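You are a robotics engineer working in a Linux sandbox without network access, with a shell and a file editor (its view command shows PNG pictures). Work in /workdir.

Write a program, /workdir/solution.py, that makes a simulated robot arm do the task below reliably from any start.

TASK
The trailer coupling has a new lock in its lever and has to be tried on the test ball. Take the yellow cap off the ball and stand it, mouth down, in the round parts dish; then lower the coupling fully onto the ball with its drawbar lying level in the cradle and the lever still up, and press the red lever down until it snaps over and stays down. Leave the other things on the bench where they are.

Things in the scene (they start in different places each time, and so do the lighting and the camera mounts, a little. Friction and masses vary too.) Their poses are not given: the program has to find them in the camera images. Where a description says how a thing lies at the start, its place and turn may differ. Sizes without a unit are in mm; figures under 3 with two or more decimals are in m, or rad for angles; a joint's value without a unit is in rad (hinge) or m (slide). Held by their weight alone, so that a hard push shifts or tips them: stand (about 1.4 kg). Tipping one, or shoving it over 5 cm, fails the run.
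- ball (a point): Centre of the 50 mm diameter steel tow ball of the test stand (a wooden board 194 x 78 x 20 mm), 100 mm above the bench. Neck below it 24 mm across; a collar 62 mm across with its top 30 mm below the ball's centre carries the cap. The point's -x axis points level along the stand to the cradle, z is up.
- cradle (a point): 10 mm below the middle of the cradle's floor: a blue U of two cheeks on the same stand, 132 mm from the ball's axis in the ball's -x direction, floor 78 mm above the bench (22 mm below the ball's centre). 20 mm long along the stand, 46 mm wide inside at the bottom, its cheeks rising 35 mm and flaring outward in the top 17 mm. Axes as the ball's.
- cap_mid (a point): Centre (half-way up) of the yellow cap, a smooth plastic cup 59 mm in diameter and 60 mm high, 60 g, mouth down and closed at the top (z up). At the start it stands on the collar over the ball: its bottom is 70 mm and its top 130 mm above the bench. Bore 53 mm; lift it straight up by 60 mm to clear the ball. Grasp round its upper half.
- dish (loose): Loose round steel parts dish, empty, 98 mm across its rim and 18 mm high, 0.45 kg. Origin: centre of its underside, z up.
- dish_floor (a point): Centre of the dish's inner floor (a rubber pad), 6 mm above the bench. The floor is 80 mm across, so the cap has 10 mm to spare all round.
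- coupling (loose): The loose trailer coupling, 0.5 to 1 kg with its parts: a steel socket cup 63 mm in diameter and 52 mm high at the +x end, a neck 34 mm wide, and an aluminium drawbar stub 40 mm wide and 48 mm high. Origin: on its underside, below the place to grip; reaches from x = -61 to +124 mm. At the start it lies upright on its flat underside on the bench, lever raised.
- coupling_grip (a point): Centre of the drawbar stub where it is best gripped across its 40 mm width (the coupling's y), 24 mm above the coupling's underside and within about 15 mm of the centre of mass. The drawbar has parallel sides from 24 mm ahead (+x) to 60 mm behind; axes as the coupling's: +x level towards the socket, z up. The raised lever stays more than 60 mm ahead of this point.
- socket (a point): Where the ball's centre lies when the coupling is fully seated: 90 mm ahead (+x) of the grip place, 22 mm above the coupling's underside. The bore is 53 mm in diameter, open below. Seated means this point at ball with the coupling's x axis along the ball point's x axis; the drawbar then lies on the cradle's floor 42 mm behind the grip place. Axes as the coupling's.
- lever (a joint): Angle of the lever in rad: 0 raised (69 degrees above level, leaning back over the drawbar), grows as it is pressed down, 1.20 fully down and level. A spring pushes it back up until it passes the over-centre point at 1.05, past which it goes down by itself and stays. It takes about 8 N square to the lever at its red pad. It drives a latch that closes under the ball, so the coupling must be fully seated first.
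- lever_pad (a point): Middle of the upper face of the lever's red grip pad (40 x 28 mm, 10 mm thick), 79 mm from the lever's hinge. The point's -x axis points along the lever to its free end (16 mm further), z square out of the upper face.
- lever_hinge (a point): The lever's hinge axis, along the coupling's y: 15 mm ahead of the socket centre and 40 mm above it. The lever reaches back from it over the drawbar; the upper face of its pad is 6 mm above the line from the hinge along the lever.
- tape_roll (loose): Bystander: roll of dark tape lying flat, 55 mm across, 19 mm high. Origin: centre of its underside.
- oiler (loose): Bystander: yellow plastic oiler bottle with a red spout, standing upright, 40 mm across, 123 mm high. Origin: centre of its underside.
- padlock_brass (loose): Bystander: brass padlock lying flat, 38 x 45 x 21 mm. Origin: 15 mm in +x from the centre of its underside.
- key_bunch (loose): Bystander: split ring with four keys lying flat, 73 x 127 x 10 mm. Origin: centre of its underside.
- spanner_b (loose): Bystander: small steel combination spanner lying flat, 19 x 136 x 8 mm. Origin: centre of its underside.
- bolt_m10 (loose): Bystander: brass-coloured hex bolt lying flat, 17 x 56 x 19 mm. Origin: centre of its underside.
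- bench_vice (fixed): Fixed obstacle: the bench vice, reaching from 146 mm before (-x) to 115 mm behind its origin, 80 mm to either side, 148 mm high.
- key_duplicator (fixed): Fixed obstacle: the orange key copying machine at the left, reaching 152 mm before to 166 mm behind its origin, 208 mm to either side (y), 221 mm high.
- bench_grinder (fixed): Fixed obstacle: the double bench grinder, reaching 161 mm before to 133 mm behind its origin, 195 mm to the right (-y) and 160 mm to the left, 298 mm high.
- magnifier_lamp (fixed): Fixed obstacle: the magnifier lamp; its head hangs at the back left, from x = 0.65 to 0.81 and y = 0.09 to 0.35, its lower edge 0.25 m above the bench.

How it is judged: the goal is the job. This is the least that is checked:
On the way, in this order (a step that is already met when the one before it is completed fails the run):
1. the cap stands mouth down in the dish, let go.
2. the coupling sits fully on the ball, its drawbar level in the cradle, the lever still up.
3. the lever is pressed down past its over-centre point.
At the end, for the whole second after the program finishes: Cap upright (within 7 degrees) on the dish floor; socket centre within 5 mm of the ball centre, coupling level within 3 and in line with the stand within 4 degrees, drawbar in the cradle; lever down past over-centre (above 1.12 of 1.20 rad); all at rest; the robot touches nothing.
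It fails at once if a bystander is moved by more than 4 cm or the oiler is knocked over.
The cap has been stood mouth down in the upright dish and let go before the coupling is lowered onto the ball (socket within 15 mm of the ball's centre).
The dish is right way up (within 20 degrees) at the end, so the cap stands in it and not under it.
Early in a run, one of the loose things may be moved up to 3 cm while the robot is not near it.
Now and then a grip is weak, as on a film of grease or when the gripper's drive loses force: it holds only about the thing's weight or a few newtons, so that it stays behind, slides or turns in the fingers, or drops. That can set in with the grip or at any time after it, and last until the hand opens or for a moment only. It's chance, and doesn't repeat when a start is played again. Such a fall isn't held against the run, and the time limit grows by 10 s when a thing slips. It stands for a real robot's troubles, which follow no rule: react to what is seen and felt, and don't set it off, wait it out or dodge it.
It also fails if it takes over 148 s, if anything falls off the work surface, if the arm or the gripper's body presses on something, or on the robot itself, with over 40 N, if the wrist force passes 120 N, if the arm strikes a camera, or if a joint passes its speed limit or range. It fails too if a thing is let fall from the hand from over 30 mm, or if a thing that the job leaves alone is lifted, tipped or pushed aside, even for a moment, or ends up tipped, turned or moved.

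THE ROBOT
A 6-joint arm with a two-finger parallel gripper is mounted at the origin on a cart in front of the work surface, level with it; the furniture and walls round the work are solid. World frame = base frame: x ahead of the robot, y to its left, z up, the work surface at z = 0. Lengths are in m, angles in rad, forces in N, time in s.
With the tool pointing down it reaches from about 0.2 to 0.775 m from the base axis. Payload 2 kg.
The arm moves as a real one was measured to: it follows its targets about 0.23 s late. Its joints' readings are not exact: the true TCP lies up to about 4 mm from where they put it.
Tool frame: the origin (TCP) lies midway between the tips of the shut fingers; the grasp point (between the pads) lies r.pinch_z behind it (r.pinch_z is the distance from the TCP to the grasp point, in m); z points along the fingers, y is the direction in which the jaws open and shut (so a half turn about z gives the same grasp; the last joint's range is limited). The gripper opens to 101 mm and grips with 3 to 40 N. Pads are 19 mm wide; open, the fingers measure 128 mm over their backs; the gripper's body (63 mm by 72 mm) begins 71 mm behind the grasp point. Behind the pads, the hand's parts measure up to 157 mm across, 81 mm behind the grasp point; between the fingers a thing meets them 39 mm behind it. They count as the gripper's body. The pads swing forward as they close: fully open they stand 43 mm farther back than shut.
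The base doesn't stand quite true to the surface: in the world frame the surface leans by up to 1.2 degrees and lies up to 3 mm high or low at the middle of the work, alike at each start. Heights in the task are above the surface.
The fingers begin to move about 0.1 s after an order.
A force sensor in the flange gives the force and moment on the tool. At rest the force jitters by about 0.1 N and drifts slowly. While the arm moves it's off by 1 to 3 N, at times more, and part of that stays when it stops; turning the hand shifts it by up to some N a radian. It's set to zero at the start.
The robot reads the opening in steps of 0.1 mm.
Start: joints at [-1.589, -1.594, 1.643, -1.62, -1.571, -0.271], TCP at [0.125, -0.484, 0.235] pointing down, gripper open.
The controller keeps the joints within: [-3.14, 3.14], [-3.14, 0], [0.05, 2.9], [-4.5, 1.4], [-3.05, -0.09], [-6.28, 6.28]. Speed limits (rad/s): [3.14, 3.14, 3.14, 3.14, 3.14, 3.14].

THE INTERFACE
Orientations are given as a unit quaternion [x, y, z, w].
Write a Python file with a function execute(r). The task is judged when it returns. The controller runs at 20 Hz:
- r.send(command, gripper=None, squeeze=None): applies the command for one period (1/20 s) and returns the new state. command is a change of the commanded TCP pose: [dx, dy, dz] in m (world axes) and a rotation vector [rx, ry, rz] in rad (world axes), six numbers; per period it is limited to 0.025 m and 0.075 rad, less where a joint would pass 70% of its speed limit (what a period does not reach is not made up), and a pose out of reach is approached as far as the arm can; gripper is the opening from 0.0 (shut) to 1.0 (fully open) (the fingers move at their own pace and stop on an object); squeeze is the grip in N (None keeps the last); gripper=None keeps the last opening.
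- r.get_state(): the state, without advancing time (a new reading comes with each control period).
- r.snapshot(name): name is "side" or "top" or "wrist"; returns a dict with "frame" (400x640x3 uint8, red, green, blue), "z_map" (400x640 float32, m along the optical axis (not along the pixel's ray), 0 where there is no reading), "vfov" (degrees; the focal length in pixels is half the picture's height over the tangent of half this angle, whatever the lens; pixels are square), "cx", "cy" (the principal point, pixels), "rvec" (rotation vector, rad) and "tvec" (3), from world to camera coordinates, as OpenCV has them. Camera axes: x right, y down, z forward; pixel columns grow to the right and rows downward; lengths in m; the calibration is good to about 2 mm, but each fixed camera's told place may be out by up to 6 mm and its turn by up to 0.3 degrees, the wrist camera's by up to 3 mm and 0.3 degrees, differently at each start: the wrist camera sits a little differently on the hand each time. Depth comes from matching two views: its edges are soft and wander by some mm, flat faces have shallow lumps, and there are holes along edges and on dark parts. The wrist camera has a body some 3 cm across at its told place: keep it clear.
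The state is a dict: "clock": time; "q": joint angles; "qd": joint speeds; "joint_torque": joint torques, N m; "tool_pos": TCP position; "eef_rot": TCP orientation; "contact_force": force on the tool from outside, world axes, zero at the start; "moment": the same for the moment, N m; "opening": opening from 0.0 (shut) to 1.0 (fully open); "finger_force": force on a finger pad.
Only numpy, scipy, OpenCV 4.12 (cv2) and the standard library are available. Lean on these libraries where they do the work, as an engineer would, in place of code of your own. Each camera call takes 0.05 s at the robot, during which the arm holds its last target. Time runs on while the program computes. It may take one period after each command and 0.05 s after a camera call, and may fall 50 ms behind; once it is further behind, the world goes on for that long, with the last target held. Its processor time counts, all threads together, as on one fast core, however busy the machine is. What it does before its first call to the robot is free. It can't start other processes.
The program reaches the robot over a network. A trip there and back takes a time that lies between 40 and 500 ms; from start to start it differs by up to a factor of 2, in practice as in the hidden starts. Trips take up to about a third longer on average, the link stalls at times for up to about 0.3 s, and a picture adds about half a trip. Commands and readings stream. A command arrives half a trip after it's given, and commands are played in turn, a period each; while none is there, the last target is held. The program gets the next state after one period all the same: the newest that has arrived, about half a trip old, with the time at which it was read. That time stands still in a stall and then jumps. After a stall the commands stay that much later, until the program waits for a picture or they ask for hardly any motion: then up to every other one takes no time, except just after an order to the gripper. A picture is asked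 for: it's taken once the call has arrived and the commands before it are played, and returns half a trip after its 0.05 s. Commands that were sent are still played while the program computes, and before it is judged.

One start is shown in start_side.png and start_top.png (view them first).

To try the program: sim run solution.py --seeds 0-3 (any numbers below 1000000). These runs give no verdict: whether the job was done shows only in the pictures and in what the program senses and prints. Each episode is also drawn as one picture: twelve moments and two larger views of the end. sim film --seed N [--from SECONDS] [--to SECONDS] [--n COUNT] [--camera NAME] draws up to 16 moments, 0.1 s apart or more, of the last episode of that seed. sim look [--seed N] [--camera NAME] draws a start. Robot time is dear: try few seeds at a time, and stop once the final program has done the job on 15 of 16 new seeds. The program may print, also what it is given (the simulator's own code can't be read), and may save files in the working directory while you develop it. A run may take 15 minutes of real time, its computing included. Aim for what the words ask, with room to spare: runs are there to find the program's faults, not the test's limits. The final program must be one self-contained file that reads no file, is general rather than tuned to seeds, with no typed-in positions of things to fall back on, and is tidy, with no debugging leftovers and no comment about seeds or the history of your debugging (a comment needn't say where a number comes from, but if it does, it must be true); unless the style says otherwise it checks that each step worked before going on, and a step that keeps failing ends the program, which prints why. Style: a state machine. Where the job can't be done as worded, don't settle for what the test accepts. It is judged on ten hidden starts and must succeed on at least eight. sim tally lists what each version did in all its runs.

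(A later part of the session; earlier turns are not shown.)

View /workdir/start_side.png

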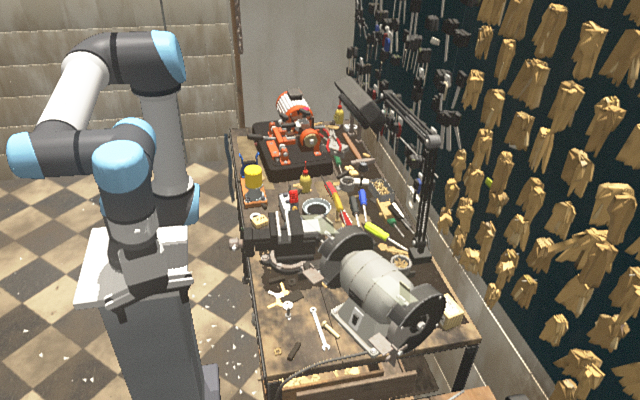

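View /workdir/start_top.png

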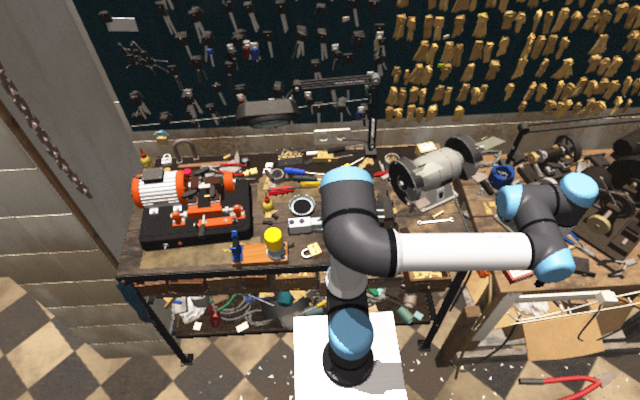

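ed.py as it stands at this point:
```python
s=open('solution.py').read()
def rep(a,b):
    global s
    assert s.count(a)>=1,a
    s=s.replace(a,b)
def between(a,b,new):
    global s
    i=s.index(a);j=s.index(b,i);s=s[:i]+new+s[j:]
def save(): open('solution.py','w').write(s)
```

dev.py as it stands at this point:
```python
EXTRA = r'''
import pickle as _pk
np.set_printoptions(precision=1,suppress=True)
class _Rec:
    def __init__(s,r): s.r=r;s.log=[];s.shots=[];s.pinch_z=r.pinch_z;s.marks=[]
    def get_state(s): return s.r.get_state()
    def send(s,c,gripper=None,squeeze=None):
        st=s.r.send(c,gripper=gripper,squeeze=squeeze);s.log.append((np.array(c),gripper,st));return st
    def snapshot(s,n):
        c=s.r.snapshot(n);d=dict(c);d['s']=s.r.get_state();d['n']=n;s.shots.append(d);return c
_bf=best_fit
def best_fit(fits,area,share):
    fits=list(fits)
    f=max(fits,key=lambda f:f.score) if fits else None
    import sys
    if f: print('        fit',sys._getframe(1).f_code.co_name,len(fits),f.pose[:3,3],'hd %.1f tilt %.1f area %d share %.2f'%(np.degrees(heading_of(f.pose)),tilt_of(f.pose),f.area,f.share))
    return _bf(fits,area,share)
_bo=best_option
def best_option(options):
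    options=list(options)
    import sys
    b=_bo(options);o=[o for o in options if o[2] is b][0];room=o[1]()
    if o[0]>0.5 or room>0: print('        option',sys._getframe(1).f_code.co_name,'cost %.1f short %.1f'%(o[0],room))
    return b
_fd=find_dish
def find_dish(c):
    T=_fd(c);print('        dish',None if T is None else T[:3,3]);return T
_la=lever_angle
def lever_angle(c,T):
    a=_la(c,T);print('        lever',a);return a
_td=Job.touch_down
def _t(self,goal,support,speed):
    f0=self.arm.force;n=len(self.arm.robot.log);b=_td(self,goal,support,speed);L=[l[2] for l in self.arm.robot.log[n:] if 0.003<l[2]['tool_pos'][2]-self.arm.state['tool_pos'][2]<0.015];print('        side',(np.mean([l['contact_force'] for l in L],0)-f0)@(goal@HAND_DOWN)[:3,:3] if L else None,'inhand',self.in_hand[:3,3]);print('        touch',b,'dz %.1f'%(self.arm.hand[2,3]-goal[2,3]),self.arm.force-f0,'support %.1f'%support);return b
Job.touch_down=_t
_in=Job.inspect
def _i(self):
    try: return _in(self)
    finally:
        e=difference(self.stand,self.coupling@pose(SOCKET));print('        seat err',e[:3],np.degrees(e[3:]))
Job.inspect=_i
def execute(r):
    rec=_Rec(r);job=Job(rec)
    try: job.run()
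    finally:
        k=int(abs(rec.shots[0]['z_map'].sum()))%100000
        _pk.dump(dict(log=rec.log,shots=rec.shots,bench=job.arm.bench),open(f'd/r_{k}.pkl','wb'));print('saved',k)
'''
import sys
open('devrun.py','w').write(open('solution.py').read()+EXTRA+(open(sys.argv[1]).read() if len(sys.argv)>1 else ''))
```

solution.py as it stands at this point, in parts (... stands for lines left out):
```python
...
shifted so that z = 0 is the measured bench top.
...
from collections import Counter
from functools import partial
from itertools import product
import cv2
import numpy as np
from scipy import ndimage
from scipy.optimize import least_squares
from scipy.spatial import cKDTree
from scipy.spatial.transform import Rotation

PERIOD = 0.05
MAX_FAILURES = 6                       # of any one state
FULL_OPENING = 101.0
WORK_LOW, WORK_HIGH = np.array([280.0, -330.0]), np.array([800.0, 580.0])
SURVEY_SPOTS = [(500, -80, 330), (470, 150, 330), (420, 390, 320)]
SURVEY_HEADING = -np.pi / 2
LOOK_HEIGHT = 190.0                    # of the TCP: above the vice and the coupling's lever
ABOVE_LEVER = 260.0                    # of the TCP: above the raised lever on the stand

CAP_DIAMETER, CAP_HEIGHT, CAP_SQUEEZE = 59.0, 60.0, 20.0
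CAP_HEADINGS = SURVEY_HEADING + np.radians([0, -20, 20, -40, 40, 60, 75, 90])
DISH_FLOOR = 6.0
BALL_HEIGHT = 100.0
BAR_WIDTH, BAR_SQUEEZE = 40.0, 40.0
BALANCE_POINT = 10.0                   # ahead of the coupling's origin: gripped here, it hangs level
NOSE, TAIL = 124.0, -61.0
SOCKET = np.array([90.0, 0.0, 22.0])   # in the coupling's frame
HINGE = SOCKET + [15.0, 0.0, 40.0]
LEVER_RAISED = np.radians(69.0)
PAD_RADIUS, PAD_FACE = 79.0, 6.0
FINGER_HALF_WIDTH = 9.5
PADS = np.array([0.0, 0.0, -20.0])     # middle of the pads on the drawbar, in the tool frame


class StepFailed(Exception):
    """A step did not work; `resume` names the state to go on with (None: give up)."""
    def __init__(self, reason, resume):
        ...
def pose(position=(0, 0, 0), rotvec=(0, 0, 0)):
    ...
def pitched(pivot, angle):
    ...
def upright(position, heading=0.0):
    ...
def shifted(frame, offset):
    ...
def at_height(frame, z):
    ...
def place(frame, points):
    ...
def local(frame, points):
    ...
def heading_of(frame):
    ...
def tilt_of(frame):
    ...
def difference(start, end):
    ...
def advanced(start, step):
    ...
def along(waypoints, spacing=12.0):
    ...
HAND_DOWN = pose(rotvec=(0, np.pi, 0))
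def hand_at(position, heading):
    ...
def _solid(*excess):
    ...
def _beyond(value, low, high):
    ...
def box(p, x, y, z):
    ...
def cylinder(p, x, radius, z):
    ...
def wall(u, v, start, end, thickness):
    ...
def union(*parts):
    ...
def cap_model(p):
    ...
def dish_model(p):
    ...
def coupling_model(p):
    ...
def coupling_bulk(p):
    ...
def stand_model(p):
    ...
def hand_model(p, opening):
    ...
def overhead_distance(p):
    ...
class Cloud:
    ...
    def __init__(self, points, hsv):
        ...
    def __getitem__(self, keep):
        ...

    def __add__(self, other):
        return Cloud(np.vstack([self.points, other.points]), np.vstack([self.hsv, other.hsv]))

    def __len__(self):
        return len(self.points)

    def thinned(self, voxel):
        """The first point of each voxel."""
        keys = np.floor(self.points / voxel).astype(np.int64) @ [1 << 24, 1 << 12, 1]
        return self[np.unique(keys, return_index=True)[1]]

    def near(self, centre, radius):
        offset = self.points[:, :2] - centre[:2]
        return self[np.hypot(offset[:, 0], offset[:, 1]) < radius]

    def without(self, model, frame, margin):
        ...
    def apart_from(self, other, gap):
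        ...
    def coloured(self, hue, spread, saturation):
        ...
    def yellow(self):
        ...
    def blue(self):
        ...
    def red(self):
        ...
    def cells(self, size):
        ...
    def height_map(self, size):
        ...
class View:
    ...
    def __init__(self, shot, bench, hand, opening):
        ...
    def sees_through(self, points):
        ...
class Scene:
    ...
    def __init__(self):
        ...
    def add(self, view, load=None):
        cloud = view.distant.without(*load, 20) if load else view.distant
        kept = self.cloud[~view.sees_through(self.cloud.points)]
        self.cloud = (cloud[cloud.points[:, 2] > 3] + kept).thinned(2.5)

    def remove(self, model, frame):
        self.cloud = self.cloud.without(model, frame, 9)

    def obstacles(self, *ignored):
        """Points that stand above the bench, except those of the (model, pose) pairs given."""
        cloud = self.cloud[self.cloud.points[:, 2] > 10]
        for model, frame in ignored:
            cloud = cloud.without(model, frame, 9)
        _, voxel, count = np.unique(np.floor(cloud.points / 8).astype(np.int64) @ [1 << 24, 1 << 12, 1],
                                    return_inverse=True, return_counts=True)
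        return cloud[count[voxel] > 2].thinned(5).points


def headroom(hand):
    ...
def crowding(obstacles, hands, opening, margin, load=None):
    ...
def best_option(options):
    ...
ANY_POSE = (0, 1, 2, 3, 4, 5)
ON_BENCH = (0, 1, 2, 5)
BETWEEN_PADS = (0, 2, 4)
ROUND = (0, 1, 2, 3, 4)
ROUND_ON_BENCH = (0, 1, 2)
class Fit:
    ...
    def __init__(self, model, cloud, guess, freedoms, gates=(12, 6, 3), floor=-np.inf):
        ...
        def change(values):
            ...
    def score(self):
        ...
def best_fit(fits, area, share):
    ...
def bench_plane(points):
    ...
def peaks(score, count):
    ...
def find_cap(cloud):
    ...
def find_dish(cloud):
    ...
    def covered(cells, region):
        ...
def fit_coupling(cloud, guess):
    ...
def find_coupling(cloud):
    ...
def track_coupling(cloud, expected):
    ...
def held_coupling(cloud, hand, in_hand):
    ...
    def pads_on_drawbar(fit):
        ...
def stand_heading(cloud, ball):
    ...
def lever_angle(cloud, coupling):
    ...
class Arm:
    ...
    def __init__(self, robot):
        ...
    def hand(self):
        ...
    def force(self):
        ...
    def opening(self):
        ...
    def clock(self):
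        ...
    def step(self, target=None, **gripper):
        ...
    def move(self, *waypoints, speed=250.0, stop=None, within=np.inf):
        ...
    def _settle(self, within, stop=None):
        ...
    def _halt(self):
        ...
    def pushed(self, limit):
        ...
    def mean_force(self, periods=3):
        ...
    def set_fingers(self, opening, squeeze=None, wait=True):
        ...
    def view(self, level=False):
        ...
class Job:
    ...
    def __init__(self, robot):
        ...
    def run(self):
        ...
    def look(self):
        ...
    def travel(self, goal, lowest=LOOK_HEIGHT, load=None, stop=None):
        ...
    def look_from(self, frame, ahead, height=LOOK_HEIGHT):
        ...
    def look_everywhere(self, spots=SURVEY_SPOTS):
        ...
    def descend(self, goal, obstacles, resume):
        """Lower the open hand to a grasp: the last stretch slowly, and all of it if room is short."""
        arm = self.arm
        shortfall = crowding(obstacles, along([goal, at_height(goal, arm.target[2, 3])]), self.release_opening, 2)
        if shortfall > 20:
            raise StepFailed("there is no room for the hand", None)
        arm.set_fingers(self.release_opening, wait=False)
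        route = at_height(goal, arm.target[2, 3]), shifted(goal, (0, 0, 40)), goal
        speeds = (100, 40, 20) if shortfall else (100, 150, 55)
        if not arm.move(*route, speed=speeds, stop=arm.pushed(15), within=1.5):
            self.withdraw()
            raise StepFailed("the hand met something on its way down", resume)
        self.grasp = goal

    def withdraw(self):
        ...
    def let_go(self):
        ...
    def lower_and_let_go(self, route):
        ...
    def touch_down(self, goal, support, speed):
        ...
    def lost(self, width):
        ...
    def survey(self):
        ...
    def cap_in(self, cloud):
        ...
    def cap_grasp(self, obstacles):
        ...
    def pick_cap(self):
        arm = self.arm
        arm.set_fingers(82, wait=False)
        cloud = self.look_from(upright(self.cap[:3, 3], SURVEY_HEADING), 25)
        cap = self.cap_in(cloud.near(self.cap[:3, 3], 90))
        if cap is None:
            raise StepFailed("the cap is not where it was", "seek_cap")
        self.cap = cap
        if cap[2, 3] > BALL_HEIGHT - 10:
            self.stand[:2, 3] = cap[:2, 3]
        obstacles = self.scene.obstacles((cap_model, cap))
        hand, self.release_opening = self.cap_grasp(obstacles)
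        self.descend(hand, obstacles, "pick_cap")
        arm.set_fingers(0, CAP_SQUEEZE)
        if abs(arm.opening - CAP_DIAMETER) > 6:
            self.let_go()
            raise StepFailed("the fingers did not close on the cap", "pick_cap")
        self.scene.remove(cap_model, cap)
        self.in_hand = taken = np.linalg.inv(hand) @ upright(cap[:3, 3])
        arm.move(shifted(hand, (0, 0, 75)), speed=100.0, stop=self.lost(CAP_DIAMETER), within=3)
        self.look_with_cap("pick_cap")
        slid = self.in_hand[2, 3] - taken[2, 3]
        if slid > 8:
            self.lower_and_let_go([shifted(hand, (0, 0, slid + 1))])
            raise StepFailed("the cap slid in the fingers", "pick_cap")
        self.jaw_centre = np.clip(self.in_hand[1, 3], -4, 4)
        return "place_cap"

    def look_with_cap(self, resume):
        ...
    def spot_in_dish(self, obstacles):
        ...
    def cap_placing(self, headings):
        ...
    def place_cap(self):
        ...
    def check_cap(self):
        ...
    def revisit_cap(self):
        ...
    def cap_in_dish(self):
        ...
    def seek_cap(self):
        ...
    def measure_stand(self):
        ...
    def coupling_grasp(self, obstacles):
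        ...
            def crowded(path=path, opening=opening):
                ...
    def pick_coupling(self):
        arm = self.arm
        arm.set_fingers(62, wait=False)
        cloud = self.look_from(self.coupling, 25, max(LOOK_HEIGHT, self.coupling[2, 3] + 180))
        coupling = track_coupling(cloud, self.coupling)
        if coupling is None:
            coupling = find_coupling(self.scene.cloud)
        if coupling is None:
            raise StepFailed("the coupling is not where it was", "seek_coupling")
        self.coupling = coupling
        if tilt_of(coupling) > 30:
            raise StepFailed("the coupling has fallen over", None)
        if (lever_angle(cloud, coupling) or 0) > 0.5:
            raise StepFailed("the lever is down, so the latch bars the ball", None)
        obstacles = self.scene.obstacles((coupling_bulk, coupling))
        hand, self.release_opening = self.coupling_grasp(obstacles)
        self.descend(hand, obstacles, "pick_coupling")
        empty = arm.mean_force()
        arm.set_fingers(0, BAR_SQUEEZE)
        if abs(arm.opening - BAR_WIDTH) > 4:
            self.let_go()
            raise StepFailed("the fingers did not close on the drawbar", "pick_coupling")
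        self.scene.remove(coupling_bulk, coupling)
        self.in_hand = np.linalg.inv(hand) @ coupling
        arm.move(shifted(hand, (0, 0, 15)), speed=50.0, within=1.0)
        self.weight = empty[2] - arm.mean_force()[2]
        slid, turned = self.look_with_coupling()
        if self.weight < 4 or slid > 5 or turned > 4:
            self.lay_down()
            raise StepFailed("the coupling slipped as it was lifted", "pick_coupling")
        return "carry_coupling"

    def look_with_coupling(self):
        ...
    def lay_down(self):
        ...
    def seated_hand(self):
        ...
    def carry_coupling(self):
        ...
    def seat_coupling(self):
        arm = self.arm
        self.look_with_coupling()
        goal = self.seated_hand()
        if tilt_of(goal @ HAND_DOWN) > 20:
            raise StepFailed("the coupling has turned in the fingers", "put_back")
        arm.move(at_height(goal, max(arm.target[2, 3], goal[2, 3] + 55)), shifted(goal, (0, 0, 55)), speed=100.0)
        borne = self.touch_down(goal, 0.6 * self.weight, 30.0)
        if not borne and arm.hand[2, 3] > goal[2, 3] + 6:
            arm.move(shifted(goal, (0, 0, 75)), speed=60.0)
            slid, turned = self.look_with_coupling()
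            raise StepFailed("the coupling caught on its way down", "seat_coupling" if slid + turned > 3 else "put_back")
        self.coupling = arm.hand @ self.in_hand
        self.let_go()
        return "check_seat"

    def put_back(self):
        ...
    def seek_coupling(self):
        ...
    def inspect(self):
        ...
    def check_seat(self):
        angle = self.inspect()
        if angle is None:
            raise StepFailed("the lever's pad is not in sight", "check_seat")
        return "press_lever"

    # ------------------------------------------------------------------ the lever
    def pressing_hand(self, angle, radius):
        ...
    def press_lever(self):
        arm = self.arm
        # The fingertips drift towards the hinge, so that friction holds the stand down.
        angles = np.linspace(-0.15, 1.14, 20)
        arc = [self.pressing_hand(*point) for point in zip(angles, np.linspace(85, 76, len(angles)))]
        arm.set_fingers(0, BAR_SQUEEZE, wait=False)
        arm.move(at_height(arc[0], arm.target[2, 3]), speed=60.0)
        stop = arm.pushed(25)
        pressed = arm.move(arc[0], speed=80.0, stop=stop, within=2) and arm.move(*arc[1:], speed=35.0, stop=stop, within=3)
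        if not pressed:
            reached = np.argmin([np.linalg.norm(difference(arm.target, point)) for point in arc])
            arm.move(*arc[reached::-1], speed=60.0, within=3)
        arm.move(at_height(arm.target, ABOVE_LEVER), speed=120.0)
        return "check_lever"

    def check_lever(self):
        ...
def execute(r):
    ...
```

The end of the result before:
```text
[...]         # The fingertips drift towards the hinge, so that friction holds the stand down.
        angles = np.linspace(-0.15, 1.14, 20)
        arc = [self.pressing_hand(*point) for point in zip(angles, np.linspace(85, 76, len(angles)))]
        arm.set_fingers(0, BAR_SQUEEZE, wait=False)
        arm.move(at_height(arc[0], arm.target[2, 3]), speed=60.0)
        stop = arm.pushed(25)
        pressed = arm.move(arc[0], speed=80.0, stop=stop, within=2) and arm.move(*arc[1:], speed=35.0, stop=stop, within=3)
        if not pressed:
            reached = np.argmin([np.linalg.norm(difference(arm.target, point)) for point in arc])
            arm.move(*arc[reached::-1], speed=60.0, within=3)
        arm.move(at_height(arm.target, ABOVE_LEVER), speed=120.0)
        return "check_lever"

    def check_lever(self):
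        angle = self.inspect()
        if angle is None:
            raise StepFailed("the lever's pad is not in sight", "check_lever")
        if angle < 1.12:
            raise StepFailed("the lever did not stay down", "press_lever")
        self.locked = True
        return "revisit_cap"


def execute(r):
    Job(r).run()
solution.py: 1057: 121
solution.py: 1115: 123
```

```bash
cd /workdir; python3 - <<'E'
from ed import *
rep("speed=100.0, stop=self.lost(CAP_DIAMETER), within=3)","speed=100.0, within=3)")
rep('''        if slid > 8:
''','''        if slid > 6 or arm.finger_force < FIRM * CAP_SQUEEZE:
''')
rep('"the cap slid in the fingers"','"the grip on the cap is weak"')
rep("if self.weight < 4 or slid > 5 or turned > 4:","if self.weight < 4 or slid > 4.5 or turned > 4 or arm.finger_force < FIRM * BAR_SQUEEZE:")
rep("FULL_OPENING = 101.0\n","FULL_OPENING = 101.0\nFIRM = 0.7                             # least share of the ordered squeeze that a sound grip shows\n")
rep('''    @property
    def clock''','''    @property
    def finger_force(self):
        return self.state["finger_force"]

    @property
    def clock''')
between("        shortfall = crowding(","        if not arm.move(*route, speed=speeds",'''        route = at_height(goal, arm.target[2, 3]), shifted(goal, (0, 0, 40)), goal
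        tight = crowding(obstacles, along(route), self.release_opening, 2) > 0
        speeds = (100, 40, 20) if tight else (100, 150, 55)
        arm.set_fingers(self.release_opening, wait=False)
''')
rep('''            raise StepFailed("the coupling caught on its way down", "seat_coupling" if slid + turned > 3 else "put_back")''','''            resume = "seat_coupling" if slid + turned > 3 else "put_back"
            raise StepFailed("the coupling caught on its way down", resume)''')
rep('''        pressed = arm.move(arc[0], speed=80.0, stop=stop, within=2) and arm.move(*arc[1:], speed=35.0, stop=stop, within=3)''','''        pressed = (arm.move(arc[0], speed=80.0, stop=stop, within=2)
                   and arm.move(*arc[1:], speed=35.0, stop=stop, within=3))''')
rep('''"check_seat")
        return "press_lever"''','''"check_seat")
        if angle > 0.5:
            raise StepFailed("the lever went down before the coupling was seated", None)
        return "press_lever"''')
rep('''    def obstacles(self, *ignored):
        """Points that stand above the bench, except those of the (model, pose) pairs given."""''','''    def obstacles(self, ignored=None):
        """Points that stand above the bench, except lone ones and those of a (model, pose) pair."""''')
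rep('''        for model, frame in ignored:
            cloud = cloud.without(model, frame, 9)
        _, voxel, count = np.unique(np.floor(cloud.points / 8).astype(np.int64) @ [1 << 24, 1 << 12, 1],
                                    return_inverse=True, return_counts=True)''','''        if ignored:
            cloud = cloud.without(*ignored, 9)
        _, voxel, count = np.unique(cloud.voxels(8), return_inverse=True, return_counts=True)''')
rep('''    def thinned(self, voxel):
        """The first point of each voxel."""
        keys = np.floor(self.points / voxel).astype(np.int64) @ [1 << 24, 1 << 12, 1]
        return self[np.unique(keys, return_index=True)[1]]''','''    def voxels(self, size):
        return np.floor(self.points / size).astype(np.int64) @ [1 << 24, 1 << 12, 1]

    def thinned(self, size):
        """The first point of each voxel."""
        return self[np.unique(self.voxels(size), return_index=True)[1]]''')
rep("SURVEY_SPOTS = [(500, -80, 330), (470, 150, 330), (420, 390, 320)]\nSURVEY_HEADING = -np.pi / 2","SURVEY_SPOTS = [(500, -80, 330), (470, 150, 330), (420, 390, 320)]   # viewpoints that cover the work area\nSURVEY_HEADING = -np.pi / 2            # the wrist camera looks along the bench")
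rep("NOSE, TAIL = 124.0, -61.0","NOSE, TAIL = 124.0, -61.0              # the coupling's ends along its x")
rep("PAD_RADIUS, PAD_FACE = 79.0, 6.0","PAD_RADIUS, PAD_FACE = 79.0, 6.0       # the lever's red pad: from the hinge, and off the lever's line")
save()
E
cat > after.txt <<'E'

_run=Job.run
def _r(self):
    _run(self);self.arm.set_fingers(101,wait=False);self.look_everywhere(SURVEY_SPOTS[1:2])
Job.run=_r
E
python3 dev.py after.txt; sim run devrun.py --seeds 40-47 > o.txt; grep -E "^seed .*:.*(ran|stop)|peaks|failed|Gave|done|saved|Error|line|short [1-9][0-9]|touch False" o.txt | sed 's/(forces smoothed.*limit)//' | cut -c1-170
python3 - <<'E'
import re,pickle,cv2,numpy as np
ims=[]
for k in re.findall(r'saved (\d+)',open('o.txt').read()):
    w=pickle.load(open(f'd/r_{k}.pkl','rb'))['shots'];a,b=[w[i]['frame'][:270,170:480,::-1] for i in (1,-1)]
    ims.append(np.hstack([a,b,cv2.absdiff(a,b)*np.uint8(1)]))
cv2.imwrite('m.png',np.vstack([np.hstack(ims[i:i+2]) for i in range(0,8,2)]))
E
```

View /workdir/m.png

```text
seed 40: ran (75.4 s, 2.41 s of it while the program computed)
  peaks : {'wrist_N': 11.59, 'joint_speed': 0.27}
      70.1 s  done: cap in the dish, coupling seated, lever down
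    saved 34989
seed 41: ran (71.37 s, 2.47 s of it while the program computed)
  peaks : {'wrist_N': 11.62, 'joint_speed': 0.28}
            option spot_in_dish cost 2.2 short 24.1
            option cap_placing cost 0.1 short 18.2
            option spot_in_dish cost 2.2 short 27.1
            option spot_in_dish cost 2.2 short 27.0
            option spot_in_dish cost 2.2 short 27.0
      66.1 s  done: cap in the dish, coupling seated, lever down
    saved 32161
seed 42: ran (75.73 s, 2.42 s of it while the program computed)
  peaks : {'wrist_N': 11.88, 'joint_speed': 0.23}
            option spot_in_dish cost 2.2 short 17.3
      70.3 s  done: cap in the dish, coupling seated, lever down
    saved 35550
seed 43: ran (87.05 s, 2.54 s of it while the program computed)
  peaks : {'wrist_N': 14.12, 'joint_speed': 0.26}
            option spot_in_dish cost 2.2 short 28.0
            option cap_placing cost 1.6 short 13.2
            option spot_in_dish cost 2.2 short 30.4
            option cap_placing cost 1.6 short 14.0
            option spot_in_dish cost 2.2 short 30.4
            option cap_placing cost 0.1 short 15.5
      47.9 s  pick_coupling failed: the coupling slipped as it was lifted
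      82.0 s  done: cap in the dish, coupling seated, lever down
    saved 32609
seed 44: ran (75.35 s, 2.52 s of it while the program computed)
  peaks : {'wrist_N': 12.05, 'joint_speed': 0.24}
            option spot_in_dish cost 2.2 short 14.3
            option spot_in_dish cost 2.2 short 14.4
            option spot_in_dish cost 2.2 short 14.4
      69.9 s  done: cap in the dish, coupling seated, lever down
    saved 35054
seed 45: ran (74.78 s, 2.31 s of it while the program computed)
  peaks : {'wrist_N': 11.79, 'joint_speed': 0.32}
      70.0 s  done: cap in the dish, coupling seated, lever down
    saved 36504
seed 46: ran (72.13 s, 2.49 s of it while the program computed)
  peaks : {'wrist_N': 11.77, 'joint_speed': 0.23}
      66.6 s  done: cap in the dish, coupling seated, lever down
    saved 33466
seed 47: ran (82.69 s, 2.65 s of it while the program computed)
  peaks : {'wrist_N': 11.34, 'joint_speed': 0.36}
            option spot_in_dish cost 2.2 short 24.8
            option cap_placing cost 4.8 short 11.6
            option spot_in_dish cost 2.2 short 26.9
            option cap_placing cost 4.8 short 11.9
            option spot_in_dish cost 2.2 short 26.9
      77.4 s  done: cap in the dish, coupling seated, lever down
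    saved 34868
```

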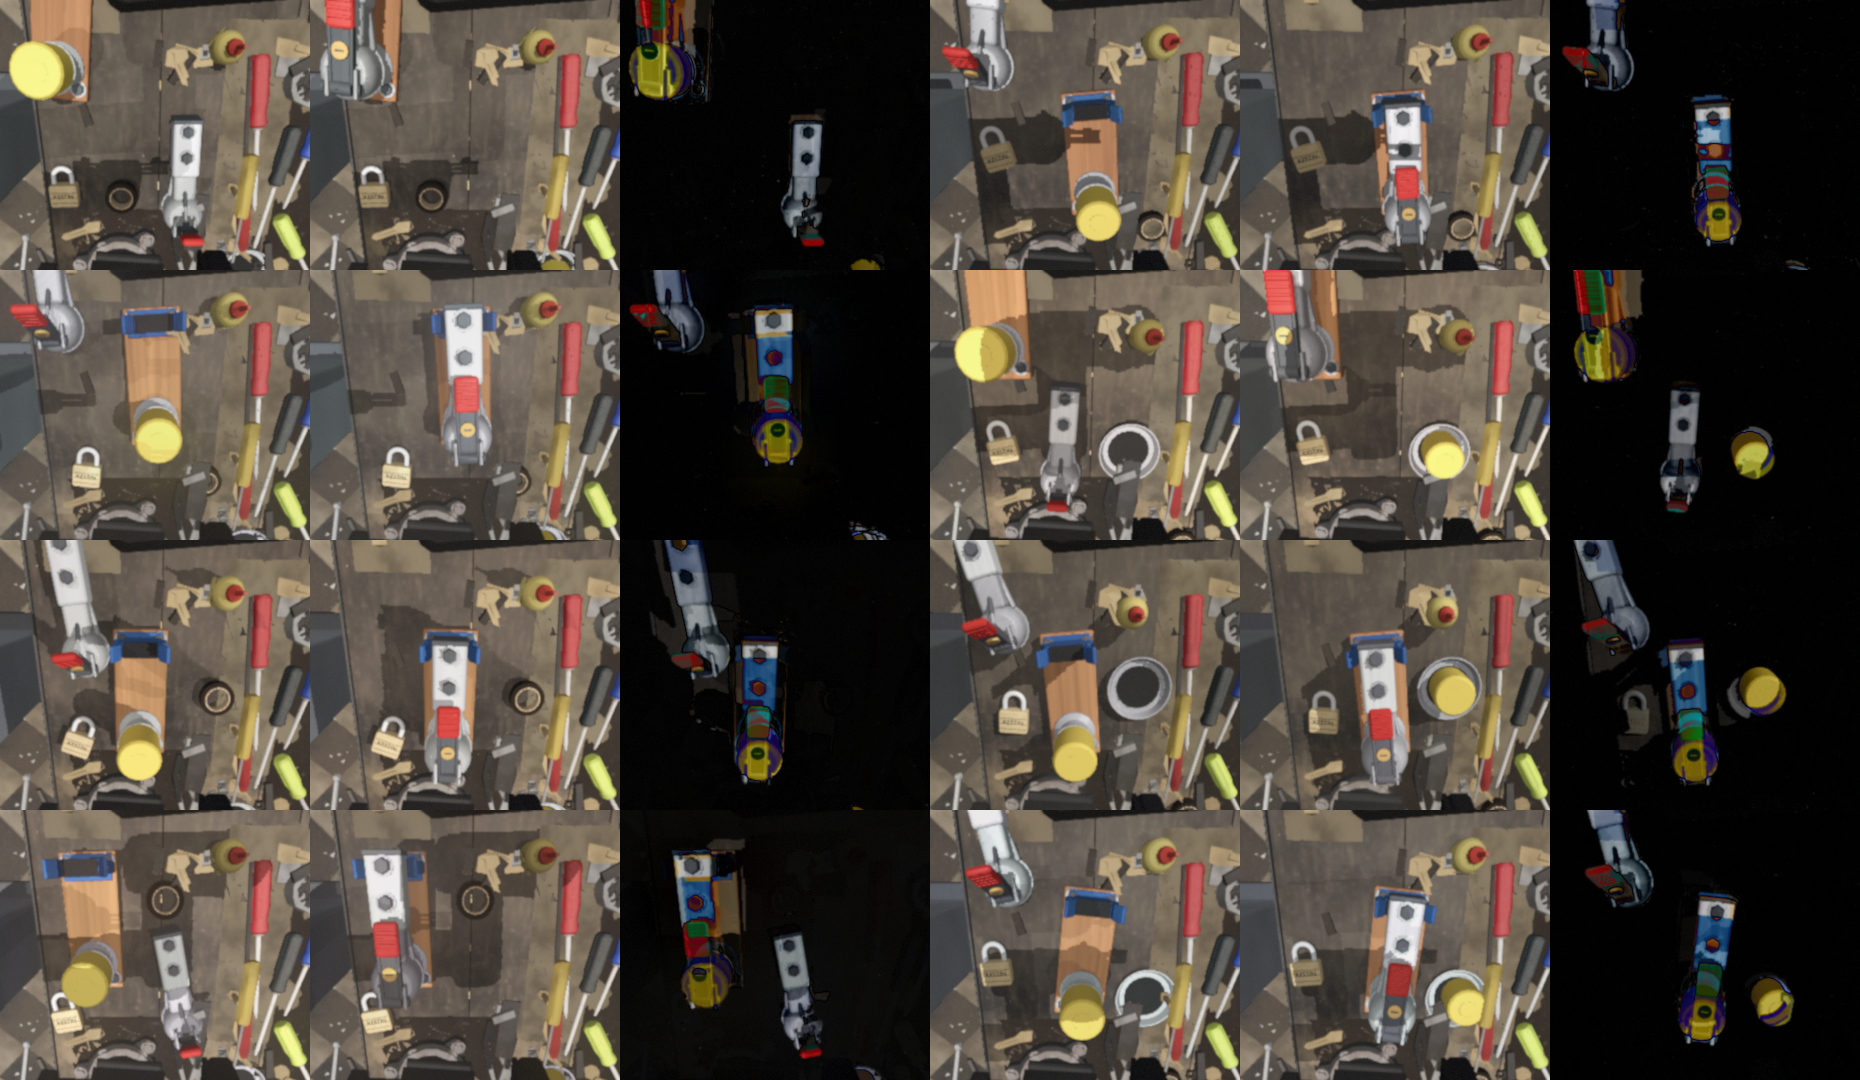

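```bash
cd /workdir; python3 - <<'E'
import re
s=open('solution.py').read()
for n in set(re.findall(r'def (\w+)',s))|set(re.findall(r'^([A-Z_]+) =',s,re.M)):
    if len(re.findall(r'\b'+n+r'\b',s))<2: print('unused',n)
E
sim run solution.py --seeds 1001-1008 > f1.txt; sim run solution.py --seeds 1009-1016 > f2.txt; cat f1.txt f2.txt | grep -E "^seed .*:.*(ran|stop)|peaks|failed|Gave|done|Error|line" | sed 's/(forces smoothed.*limit)//' | cut -c1-170
```

```text
unused __len__
unused __add__
unused __getitem__
unused execute
seed 1001: ran (74.16 s, 2.23 s of it while the program computed)
  peaks : {'wrist_N': 11.52, 'joint_speed': 0.32}
      72.5 s  done: cap in the dish, coupling seated, lever down
seed 1002: ran (62.86 s, 2.64 s of it while the program computed)
  peaks : {'wrist_N': 11.7, 'joint_speed': 0.31}
      61.3 s  done: cap in the dish, coupling seated, lever down
seed 1003: ran (71.0 s, 2.25 s of it while the program computed)
  peaks : {'wrist_N': 12.26, 'joint_speed': 0.28}
      69.5 s  done: cap in the dish, coupling seated, lever down
seed 1004: ran (70.33 s, 2.58 s of it while the program computed)
  peaks : {'wrist_N': 11.5, 'joint_speed': 0.34}
      68.7 s  done: cap in the dish, coupling seated, lever down
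seed 1005: ran (69.33 s, 2.07 s of it while the program computed)
  peaks : {'wrist_N': 11.1, 'joint_speed': 0.37}
      67.8 s  done: cap in the dish, coupling seated, lever down
seed 1006: ran (74.92 s, 2.12 s of it while the program computed)
  peaks : {'wrist_N': 12.15, 'joint_speed': 0.42}
      73.3 s  done: cap in the dish, coupling seated, lever down
seed 1007: ran (79.21 s, 2.24 s of it while the program computed)
  peaks : {'wrist_N': 11.62, 'joint_speed': 0.27}
      77.6 s  done: cap in the dish, coupling seated, lever down
seed 1008: ran (66.38 s, 2.35 s of it while the program computed)
  peaks : {'wrist_N': 10.8, 'joint_speed': 0.22}
      64.8 s  done: cap in the dish, coupling seated, lever down
seed 1009: ran (74.1 s, 2.52 s of it while the program computed)
  peaks : {'wrist_N': 12.43, 'joint_speed': 0.23}
      72.5 s  done: cap in the dish, coupling seated, lever down
seed 1010: ran (90.4 s, 2.67 s of it while the program computed)
  peaks : {'wrist_N': 11.59, 'joint_speed': 0.26}
      10.1 s  survey failed: the cap was not found
      88.8 s  done: cap in the dish, coupling seated, lever down
seed 1011: ran (82.08 s, 2.08 s of it while the program computed)
  peaks : {'wrist_N': 11.65, 'joint_speed': 0.23}
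      80.3 s  done: cap in the dish, coupling seated, lever down
seed 1012: ran (70.31 s, 2.01 s of it while the program computed)
  peaks : {'wrist_N': 11.22, 'joint_speed': 0.25}
      68.7 s  done: cap in the dish, coupling seated, lever down
seed 1013: ran (67.27 s, 2.12 s of it while the program computed)
  peaks : {'wrist_N': 12.08, 'joint_speed': 0.39}
      65.7 s  done: cap in the dish, coupling seated, lever down
seed 1014: ran (84.27 s, 2.58 s of it while the program computed)
  peaks : {'wrist_N': 11.72, 'joint_speed': 0.26}
      49.6 s  pick_coupling failed: the coupling slipped as it was lifted
      82.7 s  done: cap in the dish, coupling seated, lever down
seed 1015: ran (70.63 s, 2.09 s of it while the program computed)
  peaks : {'wrist_N': 11.43, 'joint_speed': 0.3}
      69.0 s  done: cap in the dish, coupling seated, lever down
seed 1016: ran (62.53 s, 2.08 s of it while the program computed)
  peaks : {'wrist_N': 14.65, 'joint_speed': 0.28}
      61.0 s  done: cap in the dish, coupling seated, lever down
```

```bash
cd /workdir; python3 - <<'E'
import re,cv2,numpy as np
ims=[]
for s,f in re.findall(r'seed (\d+) drawn, picture: (\S+)',open('f1.txt').read()+open('f2.txt').read()):
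    im=cv2.imread(f)[675:];a=cv2.resize(im[:300,130:470],(227,200));b=cv2.resize(im[195:310,780:980],(348,200),interpolation=cv2.INTER_CUBIC)
    t=np.hstack([a,b]);cv2.putText(t,s,(3,18),0,.6,(0,255,0),2);ims.append(t)
while len(ims)%3: ims.append(ims[0]*0)
cv2.imwrite('m.png',np.vstack([np.hstack(ims[i:i+3]) for i in range(0,len(ims),3)]))
E
cat > sv.txt <<'E'

def _r(self):
    try: self.survey()
    except StepFailed as e: print('failed',e)
Job.run=_r
E
python3 dev.py sv.txt; sim run devrun.py --seeds 1010
```

View /workdir/m.png

```text
seed 1010: ran (12.12 s, 0.62 s of it while the program computed)
  peaks (forces smoothed over 0.04 s; joint_speed as a share of its limit): {'wrist_N': 1.05, 'joint_speed': 0.23}
  printed:
            fit find_cap 1 [389.3 214.6  98.3] hd 0.0 tilt 0.5 area 6174 share 0.87
            dish [ 688.1 -137.1   -0.6]
            fit find_coupling 4 [508.9 170.2  -1.5] hd -91.2 tilt 0.6 area 11403 share 0.81
    saved 35388
seed 1010 drawn, picture: /workdir/pics/film_81_1010.png
1 run
```

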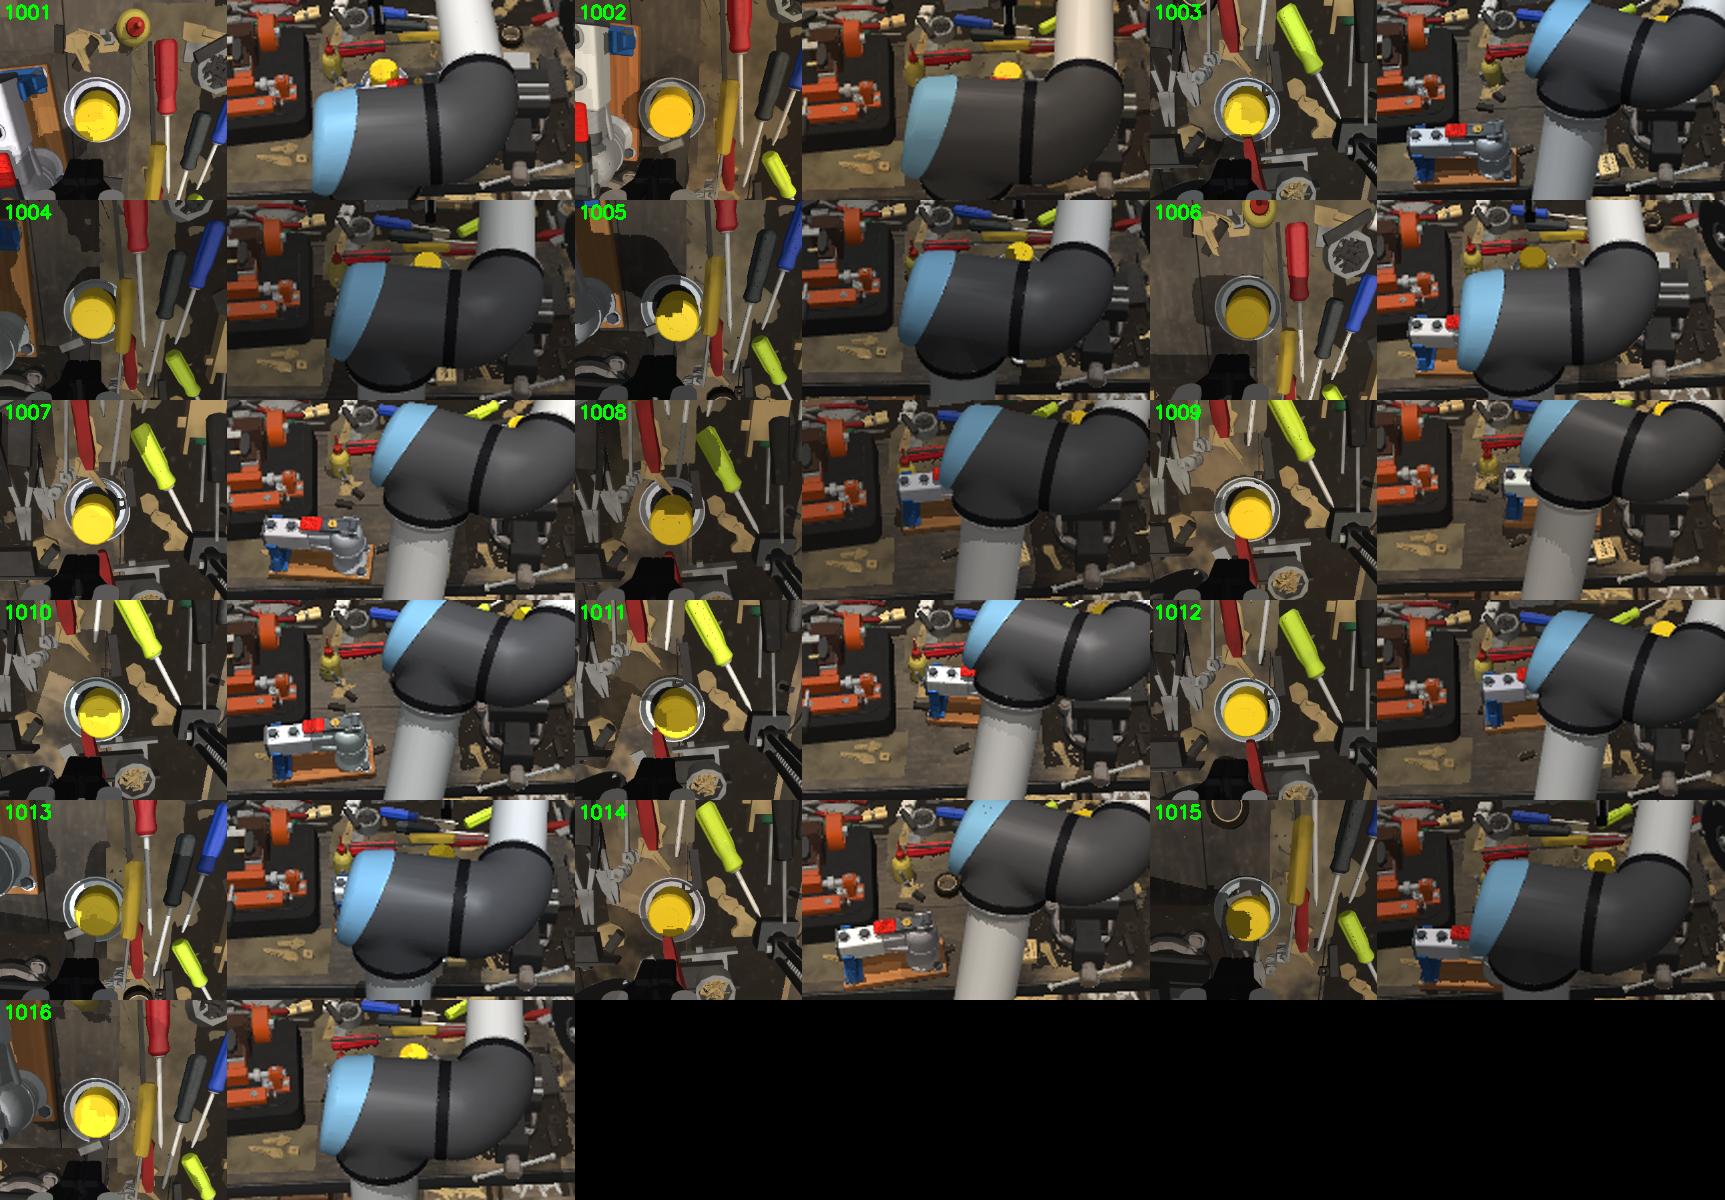

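```bash
cd /workdir; python3 - <<'E'
import re,subprocess,cv2,numpy as np
t=open('f1.txt').read()+open('f2.txt').read();ims=[]
for blk in re.split(r'(?m)^(?=seed \d+: )',t)[1:]:
    s=blk.split()[1][:-1]
    if s in('1003','1007','1010','1014'): continue
    a=float(re.search(r'([\d.]+) s  revisit_cap',blk).group(1))-0.3
    o=subprocess.run(f'sim film --seed {s} --from {a} --to {a+0.2} --n 1 --camera wrist',shell=True,capture_output=True,text=True).stdout
    im=cv2.imread(o.split()[-1]);im=im[:,:int(im.shape[0]*4/3)] if im.shape[1]>1.7*im.shape[0] else im
    im=cv2.resize(im,(400,300));cv2.putText(im,s,(330,20),0,.6,(0,255,0),2);ims.append(im)
cv2.imwrite('m.png',np.vstack([np.hstack(ims[i:i+4]) for i in range(0,12,4)]))
E
sim tally | tail -8; grep -n -i -E "seed|debug|pickle|open\(" solution.py
```

View /workdir/m.png

```text
version 12, devrun.py: 4 runs, on seeds 22-25; peak wrist force 19 N, highest fall 1 mm, largest shift of a thing to be left alone 0 mm
version 13, devrun.py: 4 runs, on seeds 26-29; peak wrist force 12 N, highest fall 605 mm, largest shift of a thing to be left alone 0 mm
version 14, devrun.py: 2 runs, on seeds 26,29; peak wrist force 96 N, highest fall 104 mm, largest shift of a thing to be left alone 114 mm
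version 15, devrun.py: 4 runs, on seeds 3-4,7,13; peak wrist force 42 N, highest fall 114 mm, largest shift of a thing to be left alone 0 mm
version 16, devrun.py: 4 runs, on seeds 30-33; peak wrist force 12 N, highest fall 96 mm, largest shift of a thing to be left alone 27 mm
version 17, devrun.py: 8 runs, on seeds 40-47; peak wrist force 14 N, highest fall 0 mm, largest shift of a thing to be left alone 0 mm
version 18, solution.py as it stands: 16 runs, on seeds 1001-1016; peak wrist force 15 N, highest fall 0 mm, largest shift of a thing to be left alone 0 mm
version 19, devrun.py: 1 runs, on seeds 1010; peak wrist force 1 N, highest fall 0 mm, largest shift of a thing to be left alone 0 mm
```

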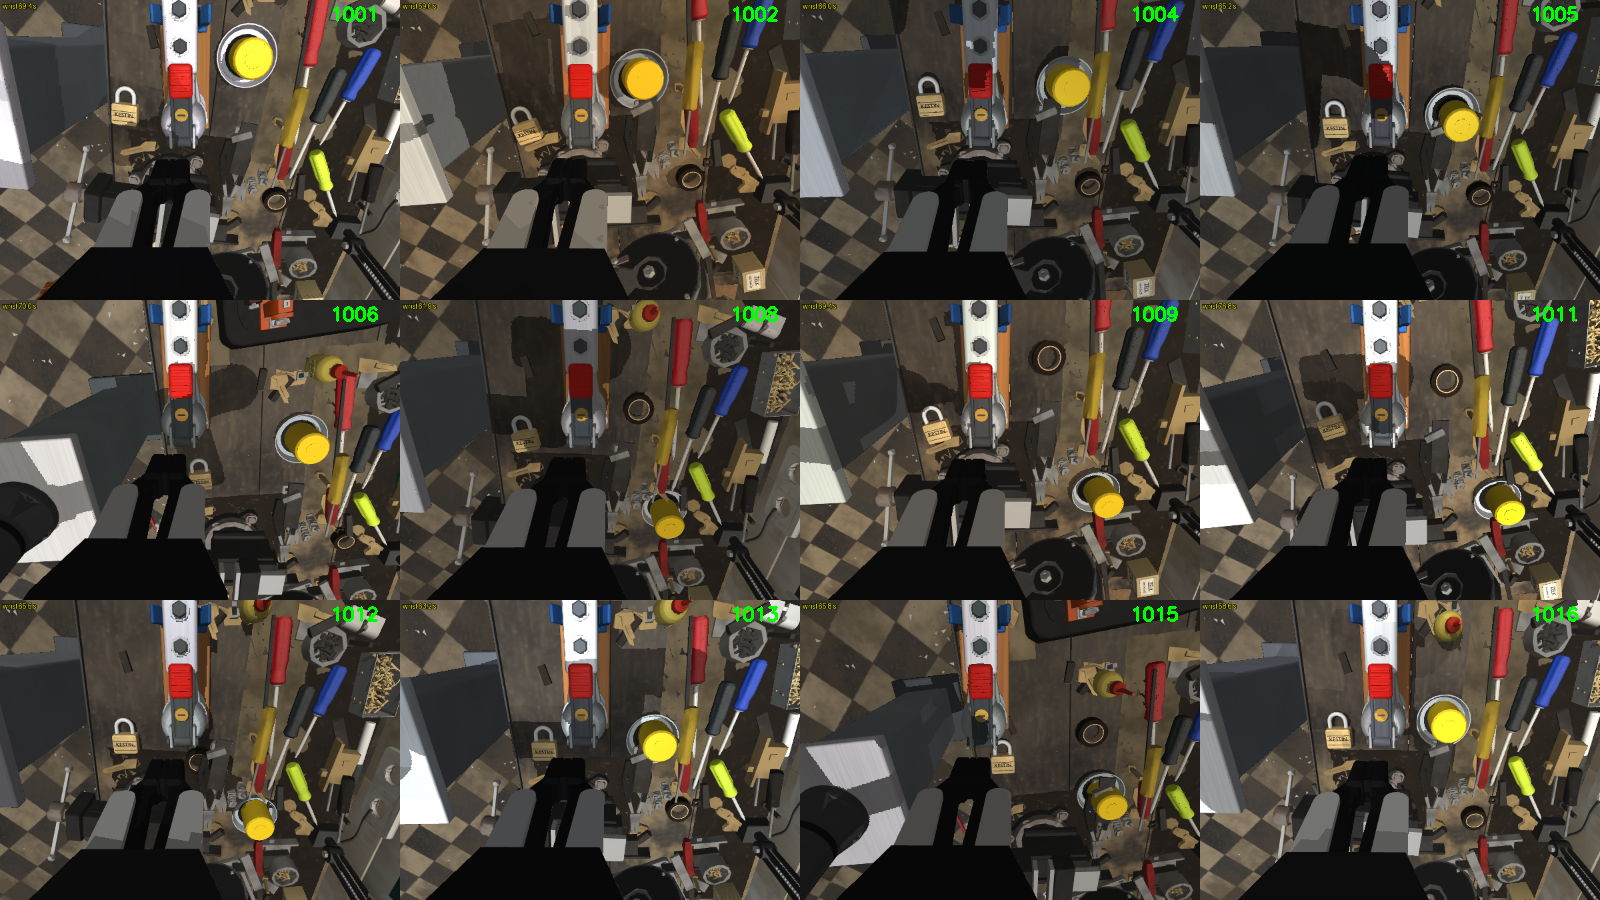

